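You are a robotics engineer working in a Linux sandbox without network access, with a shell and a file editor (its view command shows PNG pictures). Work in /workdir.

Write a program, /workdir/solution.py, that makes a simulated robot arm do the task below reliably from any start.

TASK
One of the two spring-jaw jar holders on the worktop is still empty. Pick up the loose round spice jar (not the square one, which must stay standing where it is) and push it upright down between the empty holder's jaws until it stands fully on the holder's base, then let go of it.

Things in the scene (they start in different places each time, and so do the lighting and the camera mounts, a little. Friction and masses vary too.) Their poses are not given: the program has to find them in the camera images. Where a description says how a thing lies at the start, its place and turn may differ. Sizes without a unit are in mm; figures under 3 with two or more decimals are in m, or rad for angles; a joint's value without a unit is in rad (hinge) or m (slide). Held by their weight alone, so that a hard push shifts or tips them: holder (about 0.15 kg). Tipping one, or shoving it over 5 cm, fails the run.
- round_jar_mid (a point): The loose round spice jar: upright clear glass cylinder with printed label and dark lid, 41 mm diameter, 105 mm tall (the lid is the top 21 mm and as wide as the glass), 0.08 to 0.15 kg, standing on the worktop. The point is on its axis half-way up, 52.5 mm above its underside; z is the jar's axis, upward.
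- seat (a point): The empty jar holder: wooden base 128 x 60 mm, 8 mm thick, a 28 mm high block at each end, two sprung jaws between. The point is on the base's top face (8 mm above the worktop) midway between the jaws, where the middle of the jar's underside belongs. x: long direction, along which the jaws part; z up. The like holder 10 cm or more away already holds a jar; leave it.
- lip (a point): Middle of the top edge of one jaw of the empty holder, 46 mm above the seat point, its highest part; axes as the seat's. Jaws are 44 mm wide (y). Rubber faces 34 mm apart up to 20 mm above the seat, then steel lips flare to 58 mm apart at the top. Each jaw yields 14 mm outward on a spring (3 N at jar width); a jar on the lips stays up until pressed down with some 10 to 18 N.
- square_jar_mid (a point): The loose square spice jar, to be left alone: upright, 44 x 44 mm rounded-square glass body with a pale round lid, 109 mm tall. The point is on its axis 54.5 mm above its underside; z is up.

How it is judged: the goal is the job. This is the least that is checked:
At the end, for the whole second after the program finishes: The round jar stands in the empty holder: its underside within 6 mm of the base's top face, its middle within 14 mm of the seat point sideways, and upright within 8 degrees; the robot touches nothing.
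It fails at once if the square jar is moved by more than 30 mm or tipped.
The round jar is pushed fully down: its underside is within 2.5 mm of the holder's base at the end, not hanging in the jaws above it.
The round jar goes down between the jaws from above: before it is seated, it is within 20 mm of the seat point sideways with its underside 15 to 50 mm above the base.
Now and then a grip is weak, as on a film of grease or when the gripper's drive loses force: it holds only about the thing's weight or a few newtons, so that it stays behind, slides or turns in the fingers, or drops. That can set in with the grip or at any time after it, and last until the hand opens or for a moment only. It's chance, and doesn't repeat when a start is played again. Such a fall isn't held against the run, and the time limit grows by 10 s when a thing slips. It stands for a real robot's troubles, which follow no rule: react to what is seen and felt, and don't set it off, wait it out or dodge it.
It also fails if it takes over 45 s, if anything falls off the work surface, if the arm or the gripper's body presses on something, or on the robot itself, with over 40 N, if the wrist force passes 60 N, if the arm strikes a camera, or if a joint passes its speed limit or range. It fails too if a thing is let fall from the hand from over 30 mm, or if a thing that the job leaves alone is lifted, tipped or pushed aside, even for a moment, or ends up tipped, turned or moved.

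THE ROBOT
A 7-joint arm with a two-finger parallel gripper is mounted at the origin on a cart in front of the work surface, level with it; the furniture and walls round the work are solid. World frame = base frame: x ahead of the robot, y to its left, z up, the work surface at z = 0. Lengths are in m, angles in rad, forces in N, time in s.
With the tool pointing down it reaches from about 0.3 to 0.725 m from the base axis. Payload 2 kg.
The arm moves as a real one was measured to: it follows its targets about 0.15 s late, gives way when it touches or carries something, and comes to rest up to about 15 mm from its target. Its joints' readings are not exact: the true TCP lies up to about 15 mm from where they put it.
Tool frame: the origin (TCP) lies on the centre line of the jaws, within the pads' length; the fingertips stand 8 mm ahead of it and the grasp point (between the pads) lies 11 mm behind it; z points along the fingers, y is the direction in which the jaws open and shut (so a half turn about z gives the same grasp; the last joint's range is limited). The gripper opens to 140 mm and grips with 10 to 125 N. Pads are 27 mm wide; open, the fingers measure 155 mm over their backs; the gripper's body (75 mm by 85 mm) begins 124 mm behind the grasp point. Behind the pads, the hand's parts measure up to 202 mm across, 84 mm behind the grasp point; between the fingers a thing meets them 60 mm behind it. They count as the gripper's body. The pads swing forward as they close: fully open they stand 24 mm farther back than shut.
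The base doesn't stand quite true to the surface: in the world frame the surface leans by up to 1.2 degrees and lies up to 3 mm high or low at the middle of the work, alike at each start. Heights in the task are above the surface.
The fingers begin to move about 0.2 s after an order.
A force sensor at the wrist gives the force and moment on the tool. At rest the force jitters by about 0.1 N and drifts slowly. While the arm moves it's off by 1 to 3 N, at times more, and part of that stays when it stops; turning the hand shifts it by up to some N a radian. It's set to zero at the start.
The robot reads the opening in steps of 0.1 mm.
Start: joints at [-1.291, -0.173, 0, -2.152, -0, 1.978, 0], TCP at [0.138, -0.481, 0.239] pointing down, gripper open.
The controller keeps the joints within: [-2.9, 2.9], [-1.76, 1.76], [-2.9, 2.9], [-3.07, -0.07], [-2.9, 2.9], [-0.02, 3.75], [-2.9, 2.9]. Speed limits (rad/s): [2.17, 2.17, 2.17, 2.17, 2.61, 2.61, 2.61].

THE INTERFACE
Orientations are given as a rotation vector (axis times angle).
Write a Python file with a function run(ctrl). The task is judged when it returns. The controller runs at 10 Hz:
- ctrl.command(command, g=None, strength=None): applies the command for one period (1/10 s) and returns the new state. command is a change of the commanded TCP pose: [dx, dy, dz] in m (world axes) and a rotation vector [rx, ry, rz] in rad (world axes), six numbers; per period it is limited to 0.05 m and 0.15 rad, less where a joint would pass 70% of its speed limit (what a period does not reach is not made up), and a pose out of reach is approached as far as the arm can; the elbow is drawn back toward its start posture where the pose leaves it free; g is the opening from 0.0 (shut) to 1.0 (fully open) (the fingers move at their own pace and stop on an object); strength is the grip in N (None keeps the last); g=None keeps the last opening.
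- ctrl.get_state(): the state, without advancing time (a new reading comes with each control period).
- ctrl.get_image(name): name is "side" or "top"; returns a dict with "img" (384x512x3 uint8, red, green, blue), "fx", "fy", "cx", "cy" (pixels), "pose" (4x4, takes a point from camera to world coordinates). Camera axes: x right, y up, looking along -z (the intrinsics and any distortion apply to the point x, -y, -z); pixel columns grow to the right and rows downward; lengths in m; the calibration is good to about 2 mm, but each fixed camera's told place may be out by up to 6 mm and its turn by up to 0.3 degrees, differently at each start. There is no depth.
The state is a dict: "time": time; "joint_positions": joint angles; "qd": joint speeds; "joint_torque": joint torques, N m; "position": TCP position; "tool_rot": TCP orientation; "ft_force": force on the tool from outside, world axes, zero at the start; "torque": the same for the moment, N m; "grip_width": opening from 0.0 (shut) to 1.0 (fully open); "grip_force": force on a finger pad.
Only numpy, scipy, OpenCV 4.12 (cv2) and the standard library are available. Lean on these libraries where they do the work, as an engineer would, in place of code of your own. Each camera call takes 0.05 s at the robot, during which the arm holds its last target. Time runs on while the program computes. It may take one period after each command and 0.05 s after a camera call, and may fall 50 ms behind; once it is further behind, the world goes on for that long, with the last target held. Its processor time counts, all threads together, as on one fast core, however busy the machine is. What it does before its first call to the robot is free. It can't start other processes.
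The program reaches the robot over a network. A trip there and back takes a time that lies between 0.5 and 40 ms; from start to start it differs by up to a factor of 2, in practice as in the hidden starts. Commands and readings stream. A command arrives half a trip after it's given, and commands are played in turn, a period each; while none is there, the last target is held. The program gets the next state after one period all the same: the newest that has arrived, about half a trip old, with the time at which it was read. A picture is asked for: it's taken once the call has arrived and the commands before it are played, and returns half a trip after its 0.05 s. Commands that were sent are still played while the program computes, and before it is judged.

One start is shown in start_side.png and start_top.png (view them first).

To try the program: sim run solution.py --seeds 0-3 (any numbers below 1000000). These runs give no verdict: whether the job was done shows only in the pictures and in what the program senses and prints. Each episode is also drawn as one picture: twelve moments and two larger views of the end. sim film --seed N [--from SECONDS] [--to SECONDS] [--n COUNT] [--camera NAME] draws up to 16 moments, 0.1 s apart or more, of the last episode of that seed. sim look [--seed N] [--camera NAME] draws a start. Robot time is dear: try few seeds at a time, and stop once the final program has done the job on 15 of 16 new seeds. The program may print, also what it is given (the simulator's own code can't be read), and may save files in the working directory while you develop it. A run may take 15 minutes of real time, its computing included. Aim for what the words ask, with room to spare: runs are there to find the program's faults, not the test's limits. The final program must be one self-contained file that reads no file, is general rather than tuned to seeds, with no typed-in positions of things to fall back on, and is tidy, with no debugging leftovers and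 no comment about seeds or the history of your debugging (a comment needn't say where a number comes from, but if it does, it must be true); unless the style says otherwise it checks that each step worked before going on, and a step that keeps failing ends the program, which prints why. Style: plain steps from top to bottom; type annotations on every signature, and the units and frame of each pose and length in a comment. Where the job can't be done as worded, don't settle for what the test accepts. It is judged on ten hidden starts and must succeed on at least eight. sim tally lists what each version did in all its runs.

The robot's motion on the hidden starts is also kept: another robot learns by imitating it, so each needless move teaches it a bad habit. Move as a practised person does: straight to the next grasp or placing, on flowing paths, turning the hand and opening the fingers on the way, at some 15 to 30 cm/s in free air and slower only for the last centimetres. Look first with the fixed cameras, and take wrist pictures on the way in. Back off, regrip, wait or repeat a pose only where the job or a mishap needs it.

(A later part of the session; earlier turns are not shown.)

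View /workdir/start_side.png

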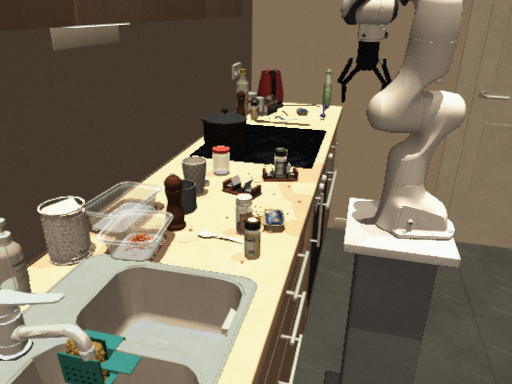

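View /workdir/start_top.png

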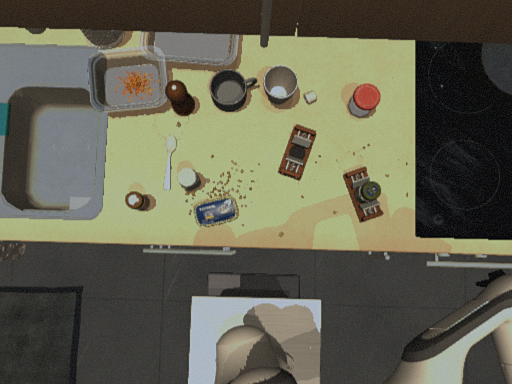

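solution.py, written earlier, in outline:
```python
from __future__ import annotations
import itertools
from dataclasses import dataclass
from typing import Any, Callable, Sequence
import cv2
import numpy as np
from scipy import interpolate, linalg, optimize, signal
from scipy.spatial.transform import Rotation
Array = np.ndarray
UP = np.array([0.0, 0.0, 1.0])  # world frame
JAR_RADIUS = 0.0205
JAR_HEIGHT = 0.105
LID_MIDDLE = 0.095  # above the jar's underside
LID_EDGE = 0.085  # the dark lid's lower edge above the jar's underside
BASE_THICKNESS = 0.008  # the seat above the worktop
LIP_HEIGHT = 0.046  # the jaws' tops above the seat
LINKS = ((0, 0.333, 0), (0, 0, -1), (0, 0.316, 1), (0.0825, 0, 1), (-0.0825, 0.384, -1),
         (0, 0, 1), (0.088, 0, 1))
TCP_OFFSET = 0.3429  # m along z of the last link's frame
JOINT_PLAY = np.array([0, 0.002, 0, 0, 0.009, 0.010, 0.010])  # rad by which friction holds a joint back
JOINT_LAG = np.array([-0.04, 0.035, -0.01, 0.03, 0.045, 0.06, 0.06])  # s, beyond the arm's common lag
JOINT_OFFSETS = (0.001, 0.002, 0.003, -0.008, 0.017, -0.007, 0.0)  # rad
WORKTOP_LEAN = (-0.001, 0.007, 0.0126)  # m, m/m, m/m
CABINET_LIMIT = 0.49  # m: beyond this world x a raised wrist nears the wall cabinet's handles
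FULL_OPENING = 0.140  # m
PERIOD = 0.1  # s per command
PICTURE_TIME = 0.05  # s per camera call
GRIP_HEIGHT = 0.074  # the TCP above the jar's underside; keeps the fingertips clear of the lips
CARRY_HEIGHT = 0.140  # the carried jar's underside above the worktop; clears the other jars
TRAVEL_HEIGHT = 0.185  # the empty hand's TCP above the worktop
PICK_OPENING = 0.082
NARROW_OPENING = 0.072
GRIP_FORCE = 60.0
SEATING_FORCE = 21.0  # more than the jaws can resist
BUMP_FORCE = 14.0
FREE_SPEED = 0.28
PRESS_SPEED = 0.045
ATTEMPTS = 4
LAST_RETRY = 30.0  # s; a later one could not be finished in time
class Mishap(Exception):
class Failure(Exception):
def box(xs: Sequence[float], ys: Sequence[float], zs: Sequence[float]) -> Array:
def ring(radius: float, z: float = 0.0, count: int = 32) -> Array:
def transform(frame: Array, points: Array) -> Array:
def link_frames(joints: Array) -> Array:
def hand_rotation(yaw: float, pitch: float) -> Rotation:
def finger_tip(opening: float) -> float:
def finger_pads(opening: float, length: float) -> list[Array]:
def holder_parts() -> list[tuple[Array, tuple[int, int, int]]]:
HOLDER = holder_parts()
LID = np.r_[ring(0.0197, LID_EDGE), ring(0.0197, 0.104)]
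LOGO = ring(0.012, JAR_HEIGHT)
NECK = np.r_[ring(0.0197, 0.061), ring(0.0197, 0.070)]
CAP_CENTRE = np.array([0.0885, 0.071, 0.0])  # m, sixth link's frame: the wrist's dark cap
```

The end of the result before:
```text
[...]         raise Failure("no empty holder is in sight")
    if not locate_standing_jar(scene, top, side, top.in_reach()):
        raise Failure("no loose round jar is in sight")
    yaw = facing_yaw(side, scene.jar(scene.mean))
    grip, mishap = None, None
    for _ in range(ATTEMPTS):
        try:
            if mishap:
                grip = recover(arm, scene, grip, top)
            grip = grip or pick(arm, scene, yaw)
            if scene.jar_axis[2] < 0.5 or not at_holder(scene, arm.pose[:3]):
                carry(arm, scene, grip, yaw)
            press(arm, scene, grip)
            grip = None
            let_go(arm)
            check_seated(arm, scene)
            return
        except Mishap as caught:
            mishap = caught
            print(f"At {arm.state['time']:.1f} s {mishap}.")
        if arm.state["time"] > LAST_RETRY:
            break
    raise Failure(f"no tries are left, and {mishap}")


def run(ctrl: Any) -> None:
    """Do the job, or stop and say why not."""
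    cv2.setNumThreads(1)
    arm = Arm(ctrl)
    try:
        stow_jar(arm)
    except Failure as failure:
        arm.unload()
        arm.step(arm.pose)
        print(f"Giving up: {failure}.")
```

```bash
cd /workdir && python3 - <<'E'
import ast,re
src=open('solution.py').read();t=ast.parse(src)
for n in ast.walk(t):
    if isinstance(n,ast.FunctionDef):
        if n.returns is None or any(a.annotation is None and a.arg!='self' for a in n.args.args): print('annot',n.name)
        if len(re.findall(r'\b'+n.name+r'\b',src))<2 and n.name not in('run',): print('unused',n.name)
for n in t.body:
    if isinstance(n,ast.Assign):
        nm=n.targets[0].id
        if len(re.findall(r'\b'+nm+r'\b',src))<2: print('unused',nm)
print(max(len(l) for l in src.splitlines()))
E
grep -n "print(" solution.py; md5sum solution.py; sim run solution.py --seeds 200-203
```

```text
111
822:        print("The fingers slid down the jar; gripping it afresh.")
847:    print(f"The jar stands in the holder; its lid is seen {rise * 1000:+.0f} mm from the seated height.")
923:            print(f"At {arm.state['time']:.1f} s {mishap}.")
938:        print(f"Giving up: {failure}.")
2798ff0dfbb2c7bbc73d9cd589cf60ed  solution.py
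seed 200: ran (10.92 s, 0.16 s of it while the program computed)
  peaks (forces smoothed over 0.04 s; joint_speed as a share of its limit): {'wrist_N': 26.99, 'joint_speed': 0.27}
  printed:
    The jar stands in the holder; its lid is seen +1 mm from the seated height.
seed 201: ran (11.39 s, 0.23 s of it while the program computed)
  peaks (forces smoothed over 0.04 s; joint_speed as a share of its limit): {'wrist_N': 28.97, 'joint_speed': 0.28}
  printed:
    The jar stands in the holder; its lid is seen +2 mm from the seated height.
seed 202: ran (11.73 s, 0.17 s of it while the program computed)
  peaks (forces smoothed over 0.04 s; joint_speed as a share of its limit): {'wrist_N': 25.84, 'joint_speed': 0.28}
  printed:
    The jar stands in the holder; its lid is seen +1 mm from the seated height.
seed 203: ran (10.35 s, 0.18 s of it while the program computed)
  peaks (forces smoothed over 0.04 s; joint_speed as a share of its limit): {'wrist_N': 27.7, 'joint_speed': 0.31}
  printed:
    The jar stands in the holder; its lid is seen +1 mm from the seated height.
seed 200 drawn, picture: /workdir/pics/film_39_200.png
seed 201 drawn, picture: /workdir/pics/film_39_201.png
seed 202 drawn, picture: /workdir/pics/film_39_202.png
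seed 203 drawn, picture: /workdir/pics/film_39_203.png
4 run
```

View /workdir/pics/film_39_200.png

View /workdir/pics/film_39_201.png

View /workdir/pics/film_39_202.png

View /workdir/pics/film_39_203.png

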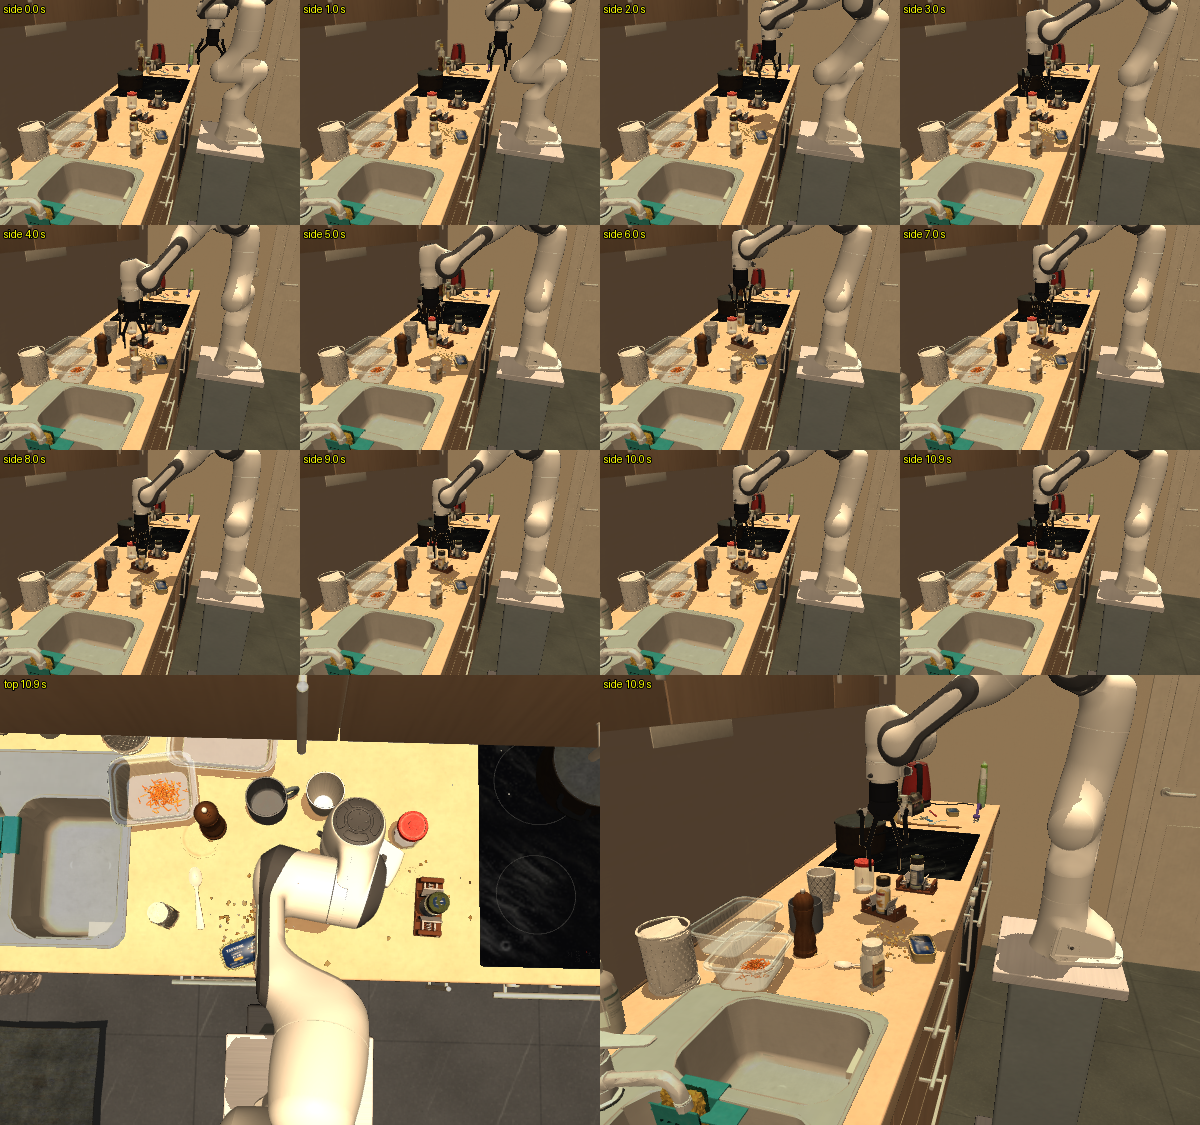

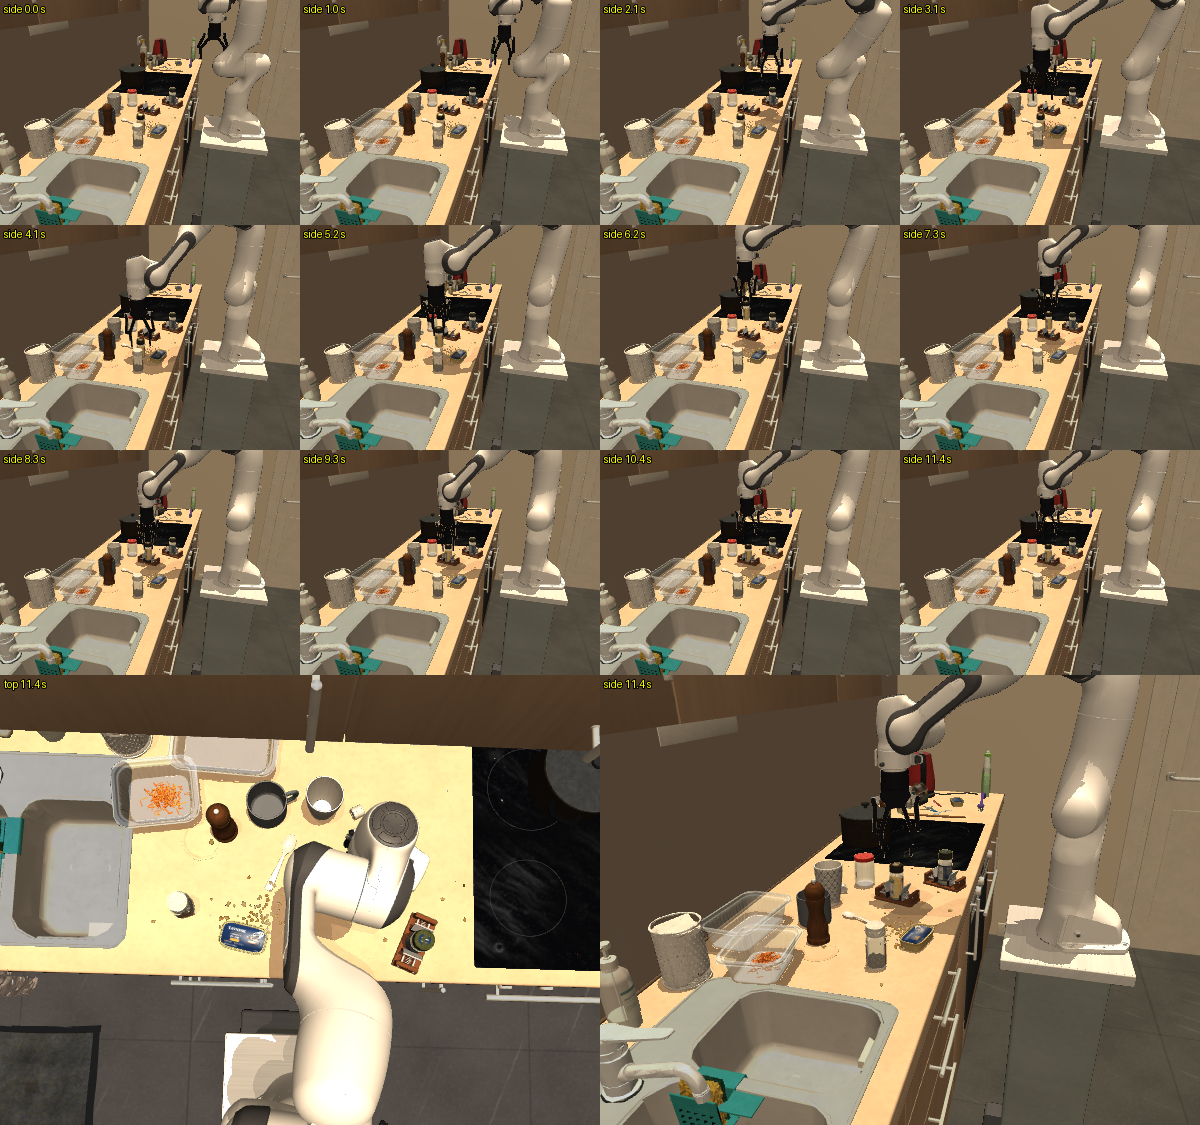

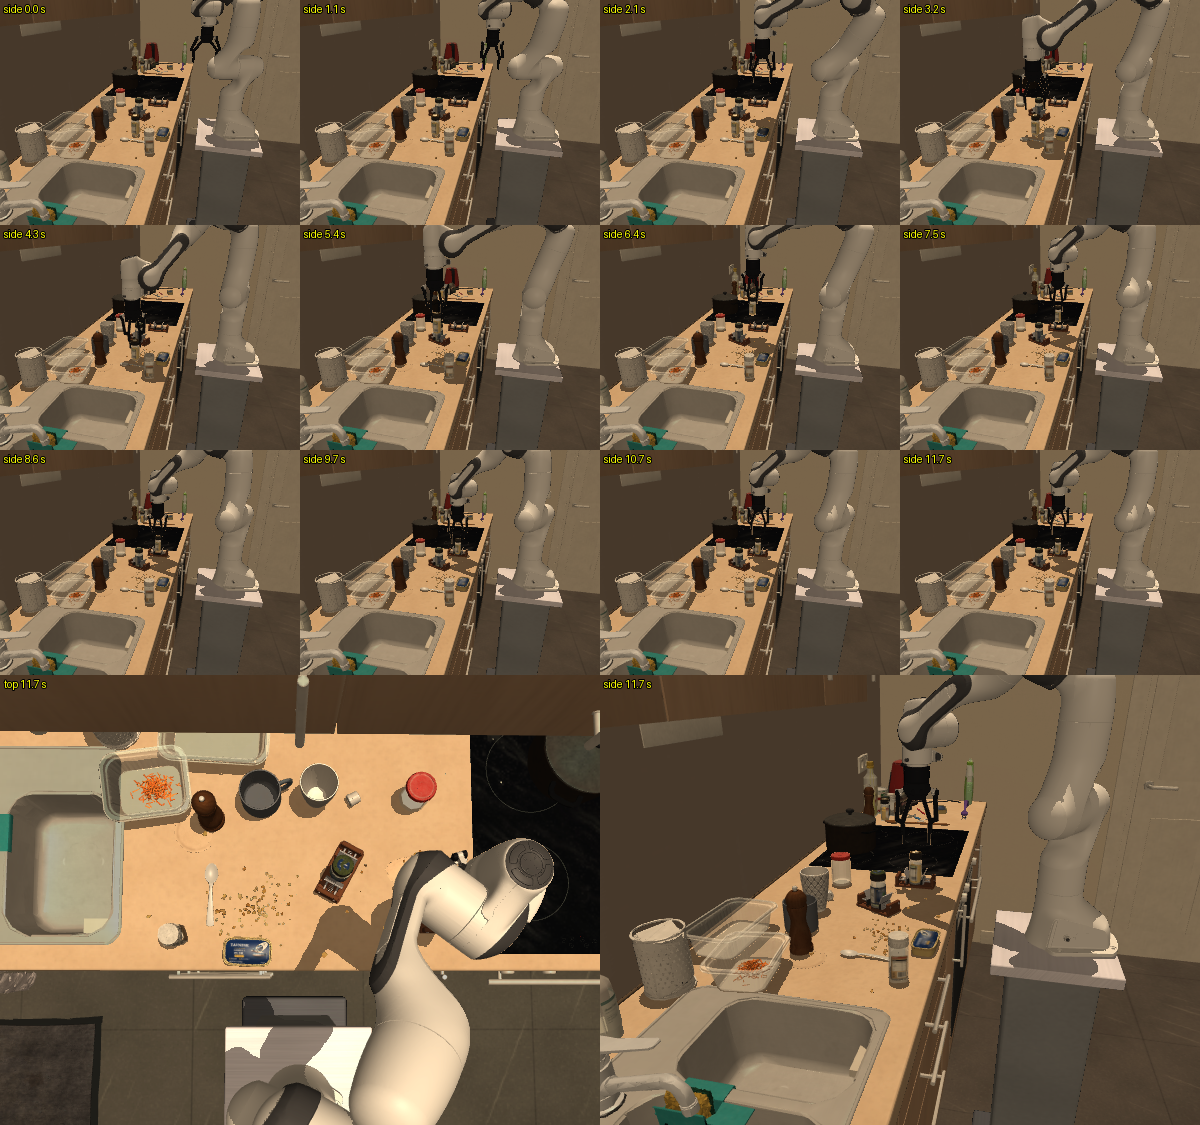

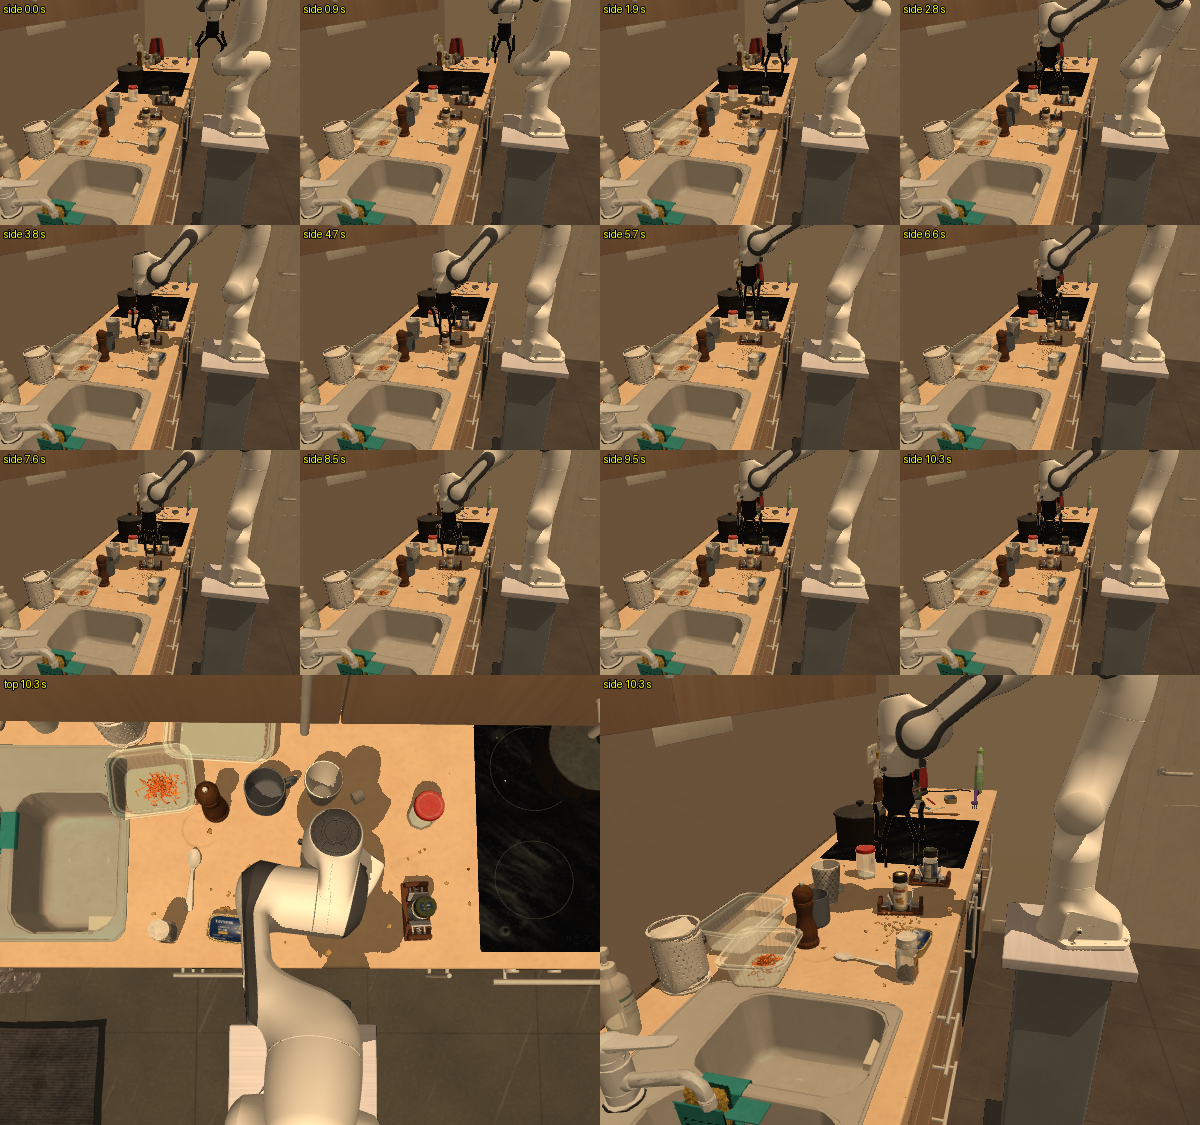

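```bash
cd /workdir && sim run solution.py --seeds 204-209
```

```text
seed 204: ran (12.87 s, 0.17 s of it while the program computed)
  peaks (forces smoothed over 0.04 s; joint_speed as a share of its limit): {'wrist_N': 24.53, 'joint_speed': 0.29}
  printed:
    At 4.7 s the grip went weak on lifting.
    The jar stands in the holder; its lid is seen +1 mm from the seated height.
seed 205: ran (10.52 s, 0.16 s of it while the program computed)
  peaks (forces smoothed over 0.04 s; joint_speed as a share of its limit): {'wrist_N': 26.16, 'joint_speed': 0.3}
  printed:
    The jar stands in the holder; its lid is seen -1 mm from the seated height.
seed 206: ran (10.77 s, 0.2 s of it while the program computed)
  peaks (forces smoothed over 0.04 s; joint_speed as a share of its limit): {'wrist_N': 26.65, 'joint_speed': 0.29}
  printed:
    The jar stands in the holder; its lid is seen +1 mm from the seated height.
seed 207: ran (13.44 s, 0.12 s of it while the program computed)
  peaks (forces smoothed over 0.04 s; joint_speed as a share of its limit): {'wrist_N': 28.21, 'joint_speed': 0.28}
  printed:
    At 4.5 s the grip went weak on lifting.
    The jar stands in the holder; its lid is seen +2 mm from the seated height.
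seed 208: ran (11.25 s, 0.18 s of it while the program computed)
  peaks (forces smoothed over 0.04 s; joint_speed as a share of its limit): {'wrist_N': 26.92, 'joint_speed': 0.28}
  printed:
    The jar stands in the holder; its lid is seen +0 mm from the seated height.
seed 209: ran (12.7 s, 0.14 s of it while the program computed)
  peaks (forces smoothed over 0.04 s; joint_speed as a share of its limit): {'wrist_N': 25.67, 'joint_speed': 0.29}
  printed:
    The jar stands in the holder; its lid is seen +1 mm from the seated height.
seed 204 drawn, picture: /workdir/pics/film_45_204.png
seed 205 drawn, picture: /workdir/pics/film_45_205.png
seed 206 drawn, picture: /workdir/pics/film_45_206.png
seed 207 drawn, picture: /workdir/pics/film_45_207.png
seed 208 drawn, picture: /workdir/pics/film_45_208.png
seed 209 drawn, picture: /workdir/pics/film_45_209.png
6 run
```

```bash
cd /workdir && python3 - <<'E'
import cv2,numpy as np
ims=[]
for s in range(204,210):
    im=cv2.imread(f'pics/film_45_{s}.png')
    c=cv2.resize(im[790:1020,780:1020],None,fx=2.2,fy=2.2,interpolation=cv2.INTER_CUBIC)
    cv2.putText(c,str(s),(5,25),0,0.8,(0,255,255),2);ims.append(c)
cv2.imwrite('m.png',np.vstack([np.hstack(ims[:3]),np.hstack(ims[3:])]))
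E
sim film --seed 204 --from 4.0 --to 8.0 --n 16 --camera side
```

View /workdir/m.png

```text
picture: /workdir/pics/part_1_204.png
```

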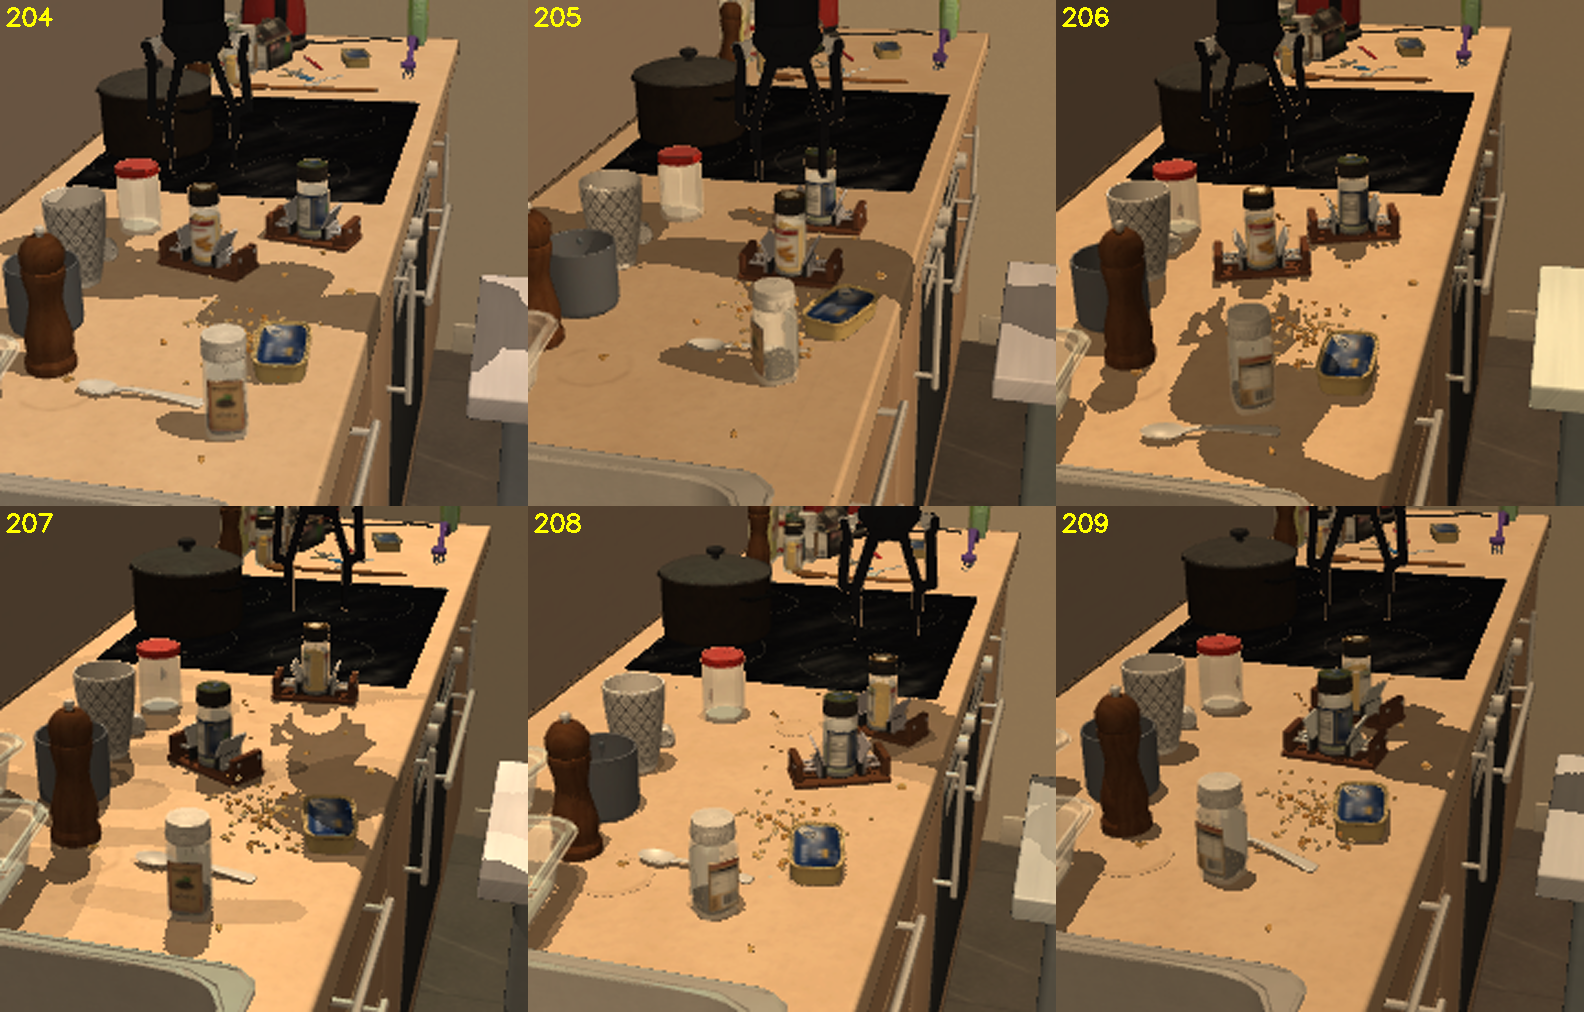

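View /workdir/pics/part_1_204.png

```bash
cd /workdir && sim run solution.py --seeds 210-215
```

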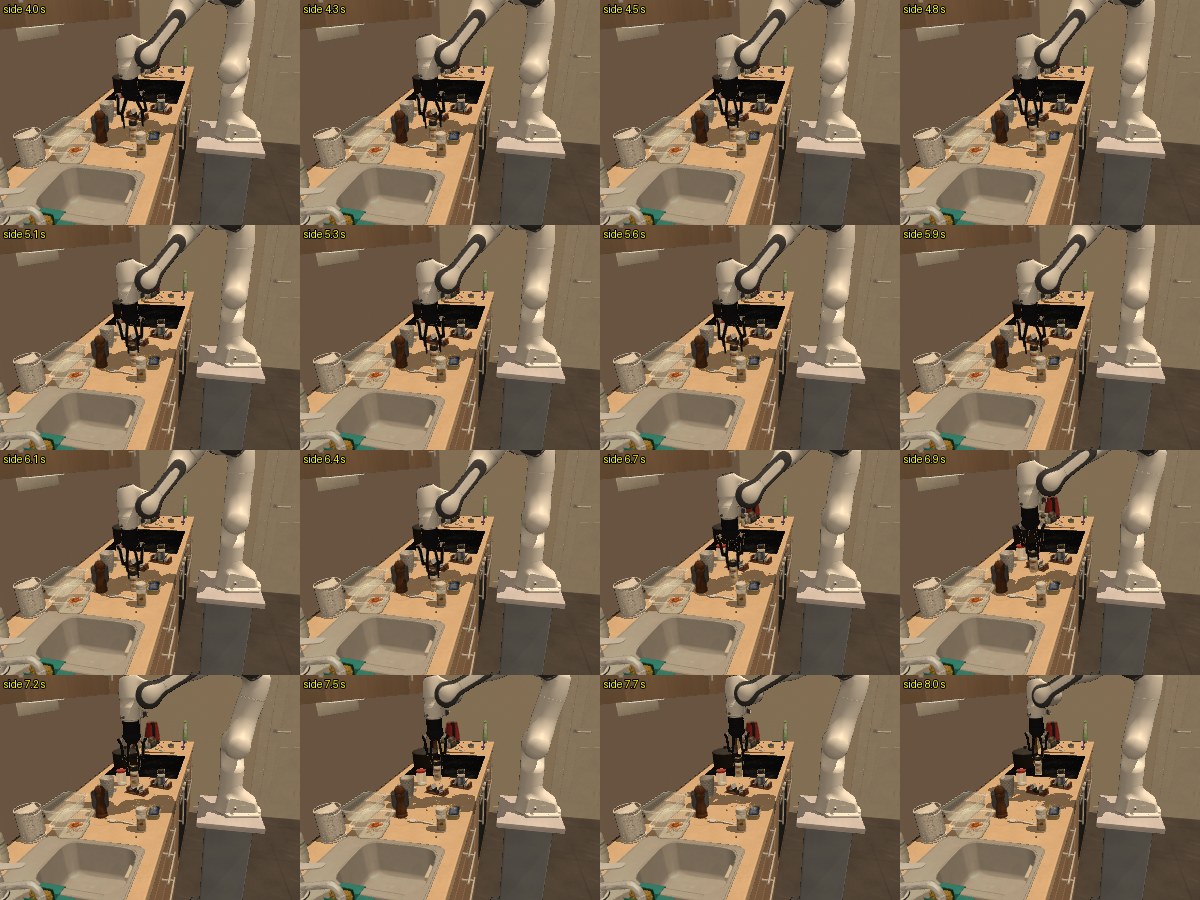

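```text
seed 210: ran (12.47 s, 0.2 s of it while the program computed)
  peaks (forces smoothed over 0.04 s; joint_speed as a share of its limit): {'wrist_N': 25.33, 'joint_speed': 0.29}
  printed:
    The jar stands in the holder; its lid is seen +2 mm from the seated height.
seed 211: ran (12.32 s, 0.17 s of it while the program computed)
  peaks (forces smoothed over 0.04 s; joint_speed as a share of its limit): {'wrist_N': 23.82, 'joint_speed': 0.29}
  printed:
    The jar stands in the holder; its lid is seen +2 mm from the seated height.
seed 212: ran (11.82 s, 0.16 s of it while the program computed)
  peaks (forces smoothed over 0.04 s; joint_speed as a share of its limit): {'wrist_N': 29.48, 'joint_speed': 0.3}
  printed:
    The jar stands in the holder; its lid is seen +2 mm from the seated height.
seed 213: ran (11.93 s, 0.17 s of it while the program computed)
  peaks (forces smoothed over 0.04 s; joint_speed as a share of its limit): {'wrist_N': 25.77, 'joint_speed': 0.28}
  printed:
    The jar stands in the holder; its lid is seen +2 mm from the seated height.
seed 214: ran (10.45 s, 0.19 s of it while the program computed)
  peaks (forces smoothed over 0.04 s; joint_speed as a share of its limit): {'wrist_N': 29.06, 'joint_speed': 0.3}
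  printed:
    The jar stands in the holder; its lid is seen +1 mm from the seated height.
seed 215: ran (35.48 s, 0.59 s of it while the program computed)
  peaks (forces smoothed over 0.04 s; joint_speed as a share of its limit): {'wrist_N': 26.73, 'joint_speed': 0.3}
  printed:
    At 9.1 s the jar is not seen standing on the holder's base.
    At 17.4 s the jar is not seen standing on the holder's base.
    At 25.7 s the jar is not seen standing on the holder's base.
    At 33.9 s the jar is not seen standing on the holder's base.
    Giving up: no tries are left, and the jar is not seen standing on the holder's base.
seed 210 drawn, picture: /workdir/pics/film_51_210.png
seed 211 drawn, picture: /workdir/pics/film_51_211.png
seed 212 drawn, picture: /workdir/pics/film_51_212.png
seed 213 drawn, picture: /workdir/pics/film_51_213.png
seed 214 drawn, picture: /workdir/pics/film_51_214.png
seed 215 drawn, picture: /workdir/pics/film_51_215.png
6 run
```

View /workdir/pics/film_51_215.png

```bash
cd /workdir && cat shim.py show.py; sim tally | tail -20; ls logs | head -80
```

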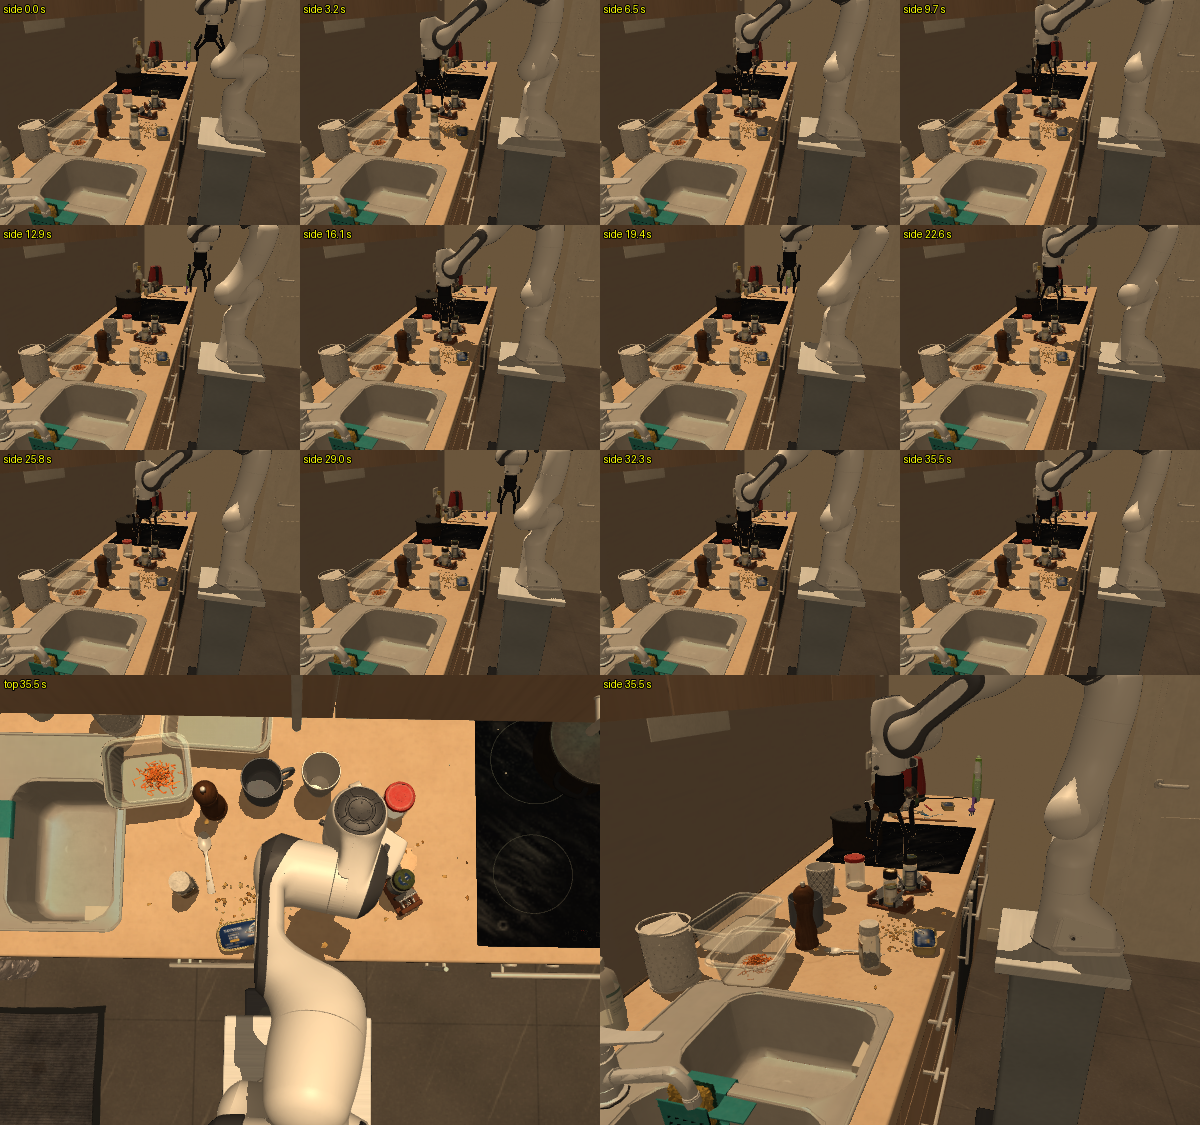

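```text

_run=run
_step=Arm.step
def _s(self,pose,*a,**k):
    _step(self,pose,*a,**k);self.ctrl.note(ref=pose[:3].copy(),trim=self.trim[:3].copy())
Arm.step=_s
_obs=Scene.observe
def _o(self,pic,point,pixel,noise):
    r=pixel-pic.project(point(self.mean),self.error(pic));ok=_obs(self,pic,point,pixel,noise);OBS.append(f"{pic.name}({r[0]:.1f},{r[1]:.1f}){'' if ok else 'REJ'}");SC[:]=[self];return ok
Scene.observe=_o
OBS=[];SC=[]
INJECT=None;AFTER=False;HOME=[np.array([.138,-.48,.239,3.42,0])]
def run(ctrl):
    import pickle,time,os
    np.set_printoptions(precision=4,suppress=True,linewidth=200)
    class W:
        def __init__(s): s.log=[];s.g=None;s.mem={}
        def command(s,c,g=None,strength=None):
            if g is not None: s.g=g
            if INJECT: g,strength=INJECT(s,s.g,strength)
            st=ctrl.command(c,g=g,strength=strength);s.st=st;s.log.append(('cmd',dict(st,c=np.array(c),g=g)));return st
        def get_state(s):
            st=s.st=ctrl.get_state();s.log.append(('state',st));return st
        def get_image(s,n):
            im=ctrl.get_image(n);s.log.append((n,im));return im
        def note(s,**k): s.log[-1][1].update(k)
    w=W()
    try:
        _run(w)
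        if AFTER:
            a=Arm(w);a.follow(plan_path(way_over(a.pose,HOME[0])+[],[.25]*8));a.step(a.pose);a.step(a.pose);a.picture('top');a.picture('side')
    finally:
        w.log[0][1]['x']=SC[0].mean if SC else None
        name=f'logs/{int(time.time()*1000)%10**8}.pkl';pickle.dump(w.log,open(name,'wb'));print(' '.join(OBS));print('LOG',name)
from common import *
import sys
L=pickle.load(open(sys.argv[1],'rb'));t0=float(sys.argv[2]) if len(sys.argv)>2 else 0;t1=float(sys.argv[3]) if len(sys.argv)>3 else 99
np.set_printoptions(precision=1,suppress=True,linewidth=200,floatmode='fixed');t=0;ims=[]
for k,s in L:
    if k=='cmd':
        t=s['time']
        if t0<=t<=t1: print(f"{t:.2f}",s['position']*1e3,(s['position']-s.get('ref',0))*1e3,s.get('trim',np.zeros(3))*1e3,'F',s['ft_force'],'M',s['torque']*10,f"w{s['grip_width']*140:.1f} f{s['grip_force']:.0f}")
    elif k!='state' and t0<=t<=t1:
        print(k)
        if k=='side':
            im=zoom((255*(s['img']/255)**.7).astype(np.uint8),180,100,150,170,3).copy();cv2.putText(im,f'{t:.1f}',(5,25),0,.8,(0,255,0),2);ims.append(im)
while len(ims)%4: ims.append(ims[0]*0)
if ims: cv2.imwrite('m.png',np.vstack([np.hstack(ims[i:i+4]) for i in range(0,len(ims),4)])[...,::-1])
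versions 1-3: 9 runs
version 4, dev.py: 6 runs, on seeds 6,11,14,20,23,25; peak wrist force 30 N, highest fall 0 mm, largest shift of a thing to be left alone 0 mm
version 5, dev.py: 4 runs, on seeds 30-33; peak wrist force 7 N, highest fall 107 mm, largest shift of a thing to be left alone 27 mm
version 6, dev.py: 1 runs, on seeds 34; peak wrist force 4 N, highest fall 1 mm, largest shift of a thing to be left alone 0 mm
version 7, dev.py: 2 runs, on seeds 34-35; peak wrist force 5 N, highest fall 45 mm, largest shift of a thing to be left alone 0 mm
version 8, dev.py: 1 runs, on seeds 40; peak wrist force 25 N, highest fall 0 mm, largest shift of a thing to be left alone 0 mm
version 9, dev.py: 1 runs, on seeds 41; peak wrist force 25 N, highest fall 0 mm, largest shift of a thing to be left alone 0 mm
version 10, dev.py: 1 runs, on seeds 4; peak wrist force 26 N, highest fall 87 mm, largest shift of a thing to be left alone 19 mm
version 11, dev.py: 4 runs, on seeds 6,11,15,21; peak wrist force 28 N, highest fall 75 mm, largest shift of a thing to be left alone 75 mm
version 12, dev.py: 3 runs, on seeds 13,21,124; peak wrist force 28 N, highest fall 0 mm, largest shift of a thing to be left alone 0 mm
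version 13, dev.py: 1 runs, on seeds 15; peak wrist force 6 N, highest fall 55 mm, largest shift of a thing to be left alone 121 mm
version 14, dev.py: 2 runs, on seeds 101,113; peak wrist force 26 N, highest fall 23 mm, largest shift of a thing to be left alone 41 mm
version 15, solution.py as it stands: 16 runs, on seeds 200-215; peak wrist force 30 N, highest fall 0 mm, largest shift of a thing to be left alone 0 mm
21369192.pkl
21378823.pkl
21761877.pkl
21764533.pkl
21765979.pkl
21775648.pkl
21791171.pkl
21794033.pkl
21924708.pkl
21939963.pkl
21945404.pkl
21949380.pkl
22007700.pkl
22108203.pkl
22116299.pkl
22453416.pkl
22506170.pkl
22584685.pkl
22829103.pkl
22840248.pkl
22866102.pkl
22922930.pkl
23426427.pkl
23430360.pkl
23432659.pkl
23492136.pkl
23563498.pkl
23593037.pkl
```

```bash
cd /workdir && cat solution.py shim.py > dev.py && cat >> dev.py <<'E'
ATTEMPTS=2
E
sim run dev.py --seeds 215; cat common.py
```

```text
seed 215: ran (18.99 s, 0.32 s of it while the program computed)
  peaks (forces smoothed over 0.04 s; joint_speed as a share of its limit): {'wrist_N': 26.23, 'joint_speed': 0.3}
  printed:
    At 9.1 s the jar is not seen standing on the holder's base.
    At 17.4 s the jar is not seen standing on the holder's base.
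    Giving up: no tries are left, and the jar is not seen standing on the holder's base.
    top(0.0,-0.1) top(0.4,0.0) side(-4.3,0.2) top(-2.4,-1.9) side(-0.4,-0.3) side(-0.4,-0.2) side(-0.1,-1.2) side(0.1,-1.4) top(-1.0,-0.4) top(-0.1,-1.2) top(-0.6,0.0) side(0.4,1.4)
    LOG logs/24081491.pkl
seed 215 drawn, picture: /workdir/pics/film_52_215.png
1 run
import pickle,cv2,numpy as np
from scipy.spatial.transform import Rotation as R
np.set_printoptions(precision=4,suppress=True,linewidth=170)
DH=[(0,.333,0),(0,0,-1),(0,.316,1),(.0825,0,1),(-.0825,.384,-1),(0,0,1),(.088,0,1)]
def fk(q):
    T=np.eye(4);o=[]
    for (a,d,al),t in zip(DH,q):
        ca,sa=np.cos(al*np.pi/2),np.sin(al*np.pi/2);c,s=np.cos(t),np.sin(t)
        T=T@np.array([[c,-s,0,a],[s*ca,c*ca,-sa,-d*sa],[s*sa,c*sa,ca,d*ca],[0,0,0,1]]);o.append(T)
    return o
def zoom(im,x,y,w,h,f): return cv2.resize(im[y:y+h,x:x+w],None,fx=f,fy=f,interpolation=cv2.INTER_NEAREST)
```

```bash
cd /workdir && python3 show.py logs/24081491.pkl 6.3 9.2; cat > t20.py <<'E'
from common import *
import solution as S,sys
L=pickle.load(open(sys.argv[1],'rb'))
x=L[0][1]['x'];sc=S.Scene();sc.mean=x
sides=[s for k,s in L if k=='side'];ims=[]
for s in sides[-4:]:
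    p=S.Picture('side',s);u=sc.seat(x);e=sc.error(p)
    toward=p.pose[:3,3]-u;a=np.arctan2(toward[1],toward[0])+np.linspace(-.5,.5,7)
    front=u+S.JAR_RADIUS*np.c_[np.cos(a),np.sin(a),np.zeros(7)]
    r=np.arange(-28,40,2)/1000
    px=p.project(front+(S.LID_EDGE+r)[:,None,None]*S.UP,e)
    print(S.find_lid_edge(p,e,u,-.015,.055),cv2.remap(p.gray,np.float32(px),None,1).mean(1).astype(int))
    c=p.project(u+.07*S.UP,e).astype(int)-[25,35]
    im=zoom((255*(s['img']/255)**.7).astype(np.uint8),c[0],c[1],50,70,8).copy()
    for q in px[14]: cv2.circle(im,tuple(((q-c+.5)*8).astype(int).tolist()),1,(0,255,0),-1)
    ims.append(im)
cv2.imwrite('m.png',np.hstack(ims)[...,::-1])
E
python3 t20.py logs/24081491.pkl
```

View /workdir/m.png

```text
6.38 [469.5 -81.9 133.6] [0.6 0.7 3.7] [ 0.9  0.4 -0.7] F [ 0.4 -0.6 -0.7] M [-0.2 -1.1  0.0] w38.1 f66
6.47 [467.9 -81.6 131.2] [-1.0  1.0  5.8] [ 1.2  0.1 -0.7] F [ 0.0  0.5 -0.6] M [-0.2 -1.0 -0.0] w38.1 f66
6.58 [466.2 -81.5 127.4] [-2.7  1.0  6.6] [ 2.0 -0.2 -0.7] F [ 0.4 -0.2 -0.7] M [-0.2 -0.7 -0.1] w38.1 f66
6.67 [465.4 -81.6 123.3] [-3.6  0.8  6.1] [ 3.1 -0.5 -0.7] F [-0.3 -0.4 -1.3] M [-0.1 -0.5 -0.0] w38.1 f66
6.78 [465.8 -81.7 119.2] [-3.2  0.6  6.5] [ 4.0 -0.7 -0.7] F [-0.2  0.4 -0.2] M [-0.1 -0.6  0.0] w38.1 f66
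6.88 [466.9 -81.9 115.1] [-2.2  0.4  7.0] [ 4.7 -0.9 -0.7] F [-0.2 -0.2 -0.9] M [-0.0 -0.7 -0.0] w38.1 f66
6.97 [468.1 -82.1 110.7] [-1.0  0.2  7.0] [ 5.0 -0.9 -0.7] F [ 0.2 -1.1 -0.8] M [-0.1 -0.9 -0.0] w38.1 f66
7.08 [469.0 -82.3 106.7] [-0.1 -0.0  7.5] [ 5.0 -0.9 -0.7] F [-0.6  0.5  2.1] M [0.5 1.4 0.1] w38.1 f66
7.17 [469.7 -82.4 103.8] [ 0.5 -0.1  9.1] [ 4.8 -0.9 -0.7] F [-1.2  0.7  2.6] M [0.7 2.6 0.1] w38.1 f66
7.28 [469.9 -82.3 100.6] [ 0.7 -0.1 10.4] [ 4.6 -0.9 -0.7] F [-1.4  0.6  2.2] M [0.6 1.6 0.1] w38.1 f66
7.38 [469.9 -82.3  96.2] [ 0.6 -0.1 10.6] [ 4.4 -0.9 -0.7] F [-1.0  0.2  2.3] M [0.7 1.8 0.0] w38.1 f66
7.47 [469.8 -82.2  91.7] [ 0.6 -0.1 10.5] [ 4.2 -0.9 -0.7] F [-0.6  0.0  1.9] M [0.6 1.6 0.1] w38.1 f66
7.58 [469.8 -82.2  87.2] [ 0.5 -0.1 10.5] [ 4.0 -0.9 -0.7] F [-0.9  0.9  3.5] M [ 0.6  1.6 -0.0] w38.1 f66
7.67 [469.8 -82.1  82.8] [ 0.4 -0.1 10.6] [ 3.8 -0.8 -0.7] F [-0.7  0.6  4.2] M [ 1.2  2.4 -0.0] w38.1 f67
7.78 [470.4 -82.0  82.6] [ 1.0 -0.1 14.9] [ 3.5 -0.9 -0.7] F [-2.2  0.8 11.8] M [2.1 9.5 0.1] w38.1 f67
7.88 [470.3 -82.0  82.5] [ 0.9 -0.1 19.3] [ 3.2 -0.9 -0.7] F [-3.3  1.2 17.0] M [ 3.4 13.9  0.2] w38.1 f68
7.97 [470.3 -82.0  82.4] [ 0.9 -0.0 23.7] [ 2.9 -0.9 -0.7] F [-4.1  1.5 22.2] M [ 4.4 18.1  0.1] w38.1 f68
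8.07 [470.5 -82.0  82.3] [ 0.6 -0.0 11.8] [ 2.9 -0.9 -0.7] F [-4.6  1.4 25.5] M [ 4.9 21.2  0.2] w38.1 f68
8.18 [470.6 -82.0  82.6] [ 0.3 -0.1  0.2] [ 2.9 -0.9 -0.7] F [-3.0  1.0 14.0] M [ 2.9 13.8  0.2] w38.1 f67
8.28 [470.8 -82.1  82.8] [ 0.5 -0.2  0.4] [ 2.9 -0.9 -0.7] F [-2.4  0.8  5.9] M [2.0 9.6 0.3] w38.1 f66
8.38 [470.7 -82.2  82.5] [ 0.3 -0.3  0.1] [ 2.9 -0.9 -0.7] F [ 0.4 -0.3  0.2] M [-0.1 -1.3  0.0] w60.5 f0
8.47 [470.6 -82.4  82.5] [ 0.3 -0.4 -3.4] [ 2.8 -0.8 -0.7] F [-0.0  0.2 -0.3] M [-0.0 -0.5  0.0] w71.9 f0
8.57 [470.7 -82.3  82.6] [  0.4  -0.3 -13.8] [ 2.7 -0.7 -0.6] F [-0.3  0.5 -0.4] M [-0.1  0.1 -0.0] w71.9 f0
8.68 [472.5 -82.3  86.0] [  2.1  -0.3 -27.9] [ 2.1 -0.6 -0.4] F [-0.3  0.2 -1.0] M [ 0.0 -0.4  0.0] w71.9 f0
8.78 [474.1 -82.4  98.7] [  3.7  -0.4 -31.6] [ 1.0 -0.4 -0.2] F [-0.7  0.4 -2.0] M [-0.1 -0.5  0.0] w71.9 f0
8.88 [475.4 -82.7 119.1] [  5.0  -0.7 -20.7] [-0.6 -0.2 -0.1] F [-0.1  0.7 -0.3] M [-0.1 -1.0 -0.0] w71.9 f0
8.97 [474.7 -82.7 136.7] [ 4.4 -0.7 -5.7] [-1.9 -0.0 -0.3] F [-0.4  0.8  1.9] M [ 0.0 -0.9 -0.0] w71.9 f0
9.07 [472.7 -82.3 144.5] [ 2.4 -0.3  2.1] [-2.6  0.1 -1.3] F [-0.0 -0.2  1.3] M [ 0.0 -0.2  0.1] w71.9 f0
side
0.037 [ 93  92  94  97 100 104 108 110 114 119 123 126 124 116  99  85  73  69  66  65  65  64  65  67  75  92 124 149 168 154 138 129 113  91]
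0.037 [ 92  92  95  98 101 105 109 111 115 121 125 128 126 117 100  85  73  68  66  65  65  65  65  67  75  92 125 151 170 157 141 131 115  93]
0.038 [ 92  92  94  97 101 105 109 111 116 122 125 128 126 117 100  85  73  68  65  64  64  64  64  64  72  88 122 150 170 157 141 131 114  92]
0.038 [ 92  91  94  97 100 104 108 110 114 119 123 127 126 118 102  87  74  69  66  65  65  64  64  65  72  86 116 144 167 157 144 130 112  90]
```

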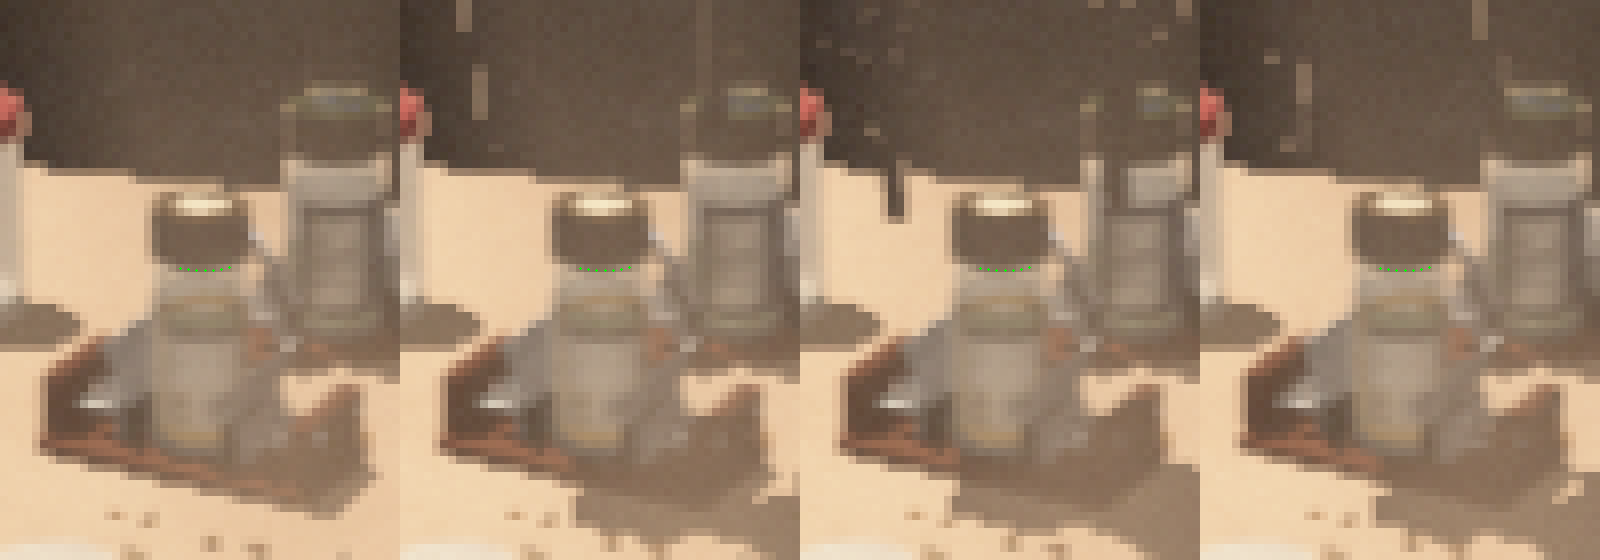

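```bash
cd /workdir && cat t10.py; ls; ls pics | grep -v film | head -20; ls logs | wc -l
```

```text
from solution import *
import solution,pickle,glob
d=pickle.load(open('data/g1.pkl','rb'))['top'];R=[]
fh=solution.fit_holder;F=[]
def w(*a): r=fh(*a);F.append(r[0]);return r
solution.fit_holder=w
for f in glob.glob('looks/*.png'):
    d['img']=cv2.imread(f)[...,::-1];t=Picture('top',d);F.clear()
    px=find_seat(t,t.in_reach());area=t.in_reach();sc,lp=find_lid(t,area);s2,p2=find_lid(t,cv2.circle(np.uint8(area),lp.tolist(),15,0,-1))
    im=np.ascontiguousarray(d['img']);cv2.circle(im,lp.tolist(),14,(255,0,255));cv2.circle(im,np.int32(px).tolist(),3,(0,255,0));cv2.circle(im,p2.tolist(),14,(0,255,255))
    R.append((f[7:-4],sc,s2,max(F),min(F),im[60:250,90:430]))
fm=lambda r:(r[0],)+tuple(round(float(x),2) for x in r[1:5])
A=sorted(R,key=lambda r:r[1]-r[2])[:6];B=sorted(R,key=lambda r:r[3]-r[4])[:3];C=sorted(R,key=lambda r:r[3])[:3]
for X in (A,B,C): print([fm(r) for r in X])
o=[r[5] for r in A+B+C];cv2.imwrite('m.png',cv2.resize(np.vstack([np.hstack(o[i:i+3]) for i in range(0,12,3)])[...,::-1],None,fx=1.9,fy=1.9))
cal.py
cal2.py
common.py
data
dev.py
explore.py
fr.py
grab.py
inj.py
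logs
looks
m.png
m2.png
m_side.png
m_top.png
pics
proto.py
proto_body.py
shim.py
show.py
sol_t.py
solution.py
start_side.png
start_top.png
t1.py
t10.py
t11.py
t2.py
t20.py
t3.py
t4.py
t5.py
t6.py
t7.py
t8.py
t9.py
topple.py
ts.pkl
v.py
v0.png
v1.png
v2.png
v3.png
vis.py
look_10.png
look_11.png
look_12.png
look_13.png
look_14.png
look_15.png
look_16.png
look_17.png
look_18.png
look_19.png
look_2.png
look_20.png
look_21.png
look_22.png
look_23.png
look_24.png
look_25.png
look_26.png
look_27.png
look_3.png
29
```

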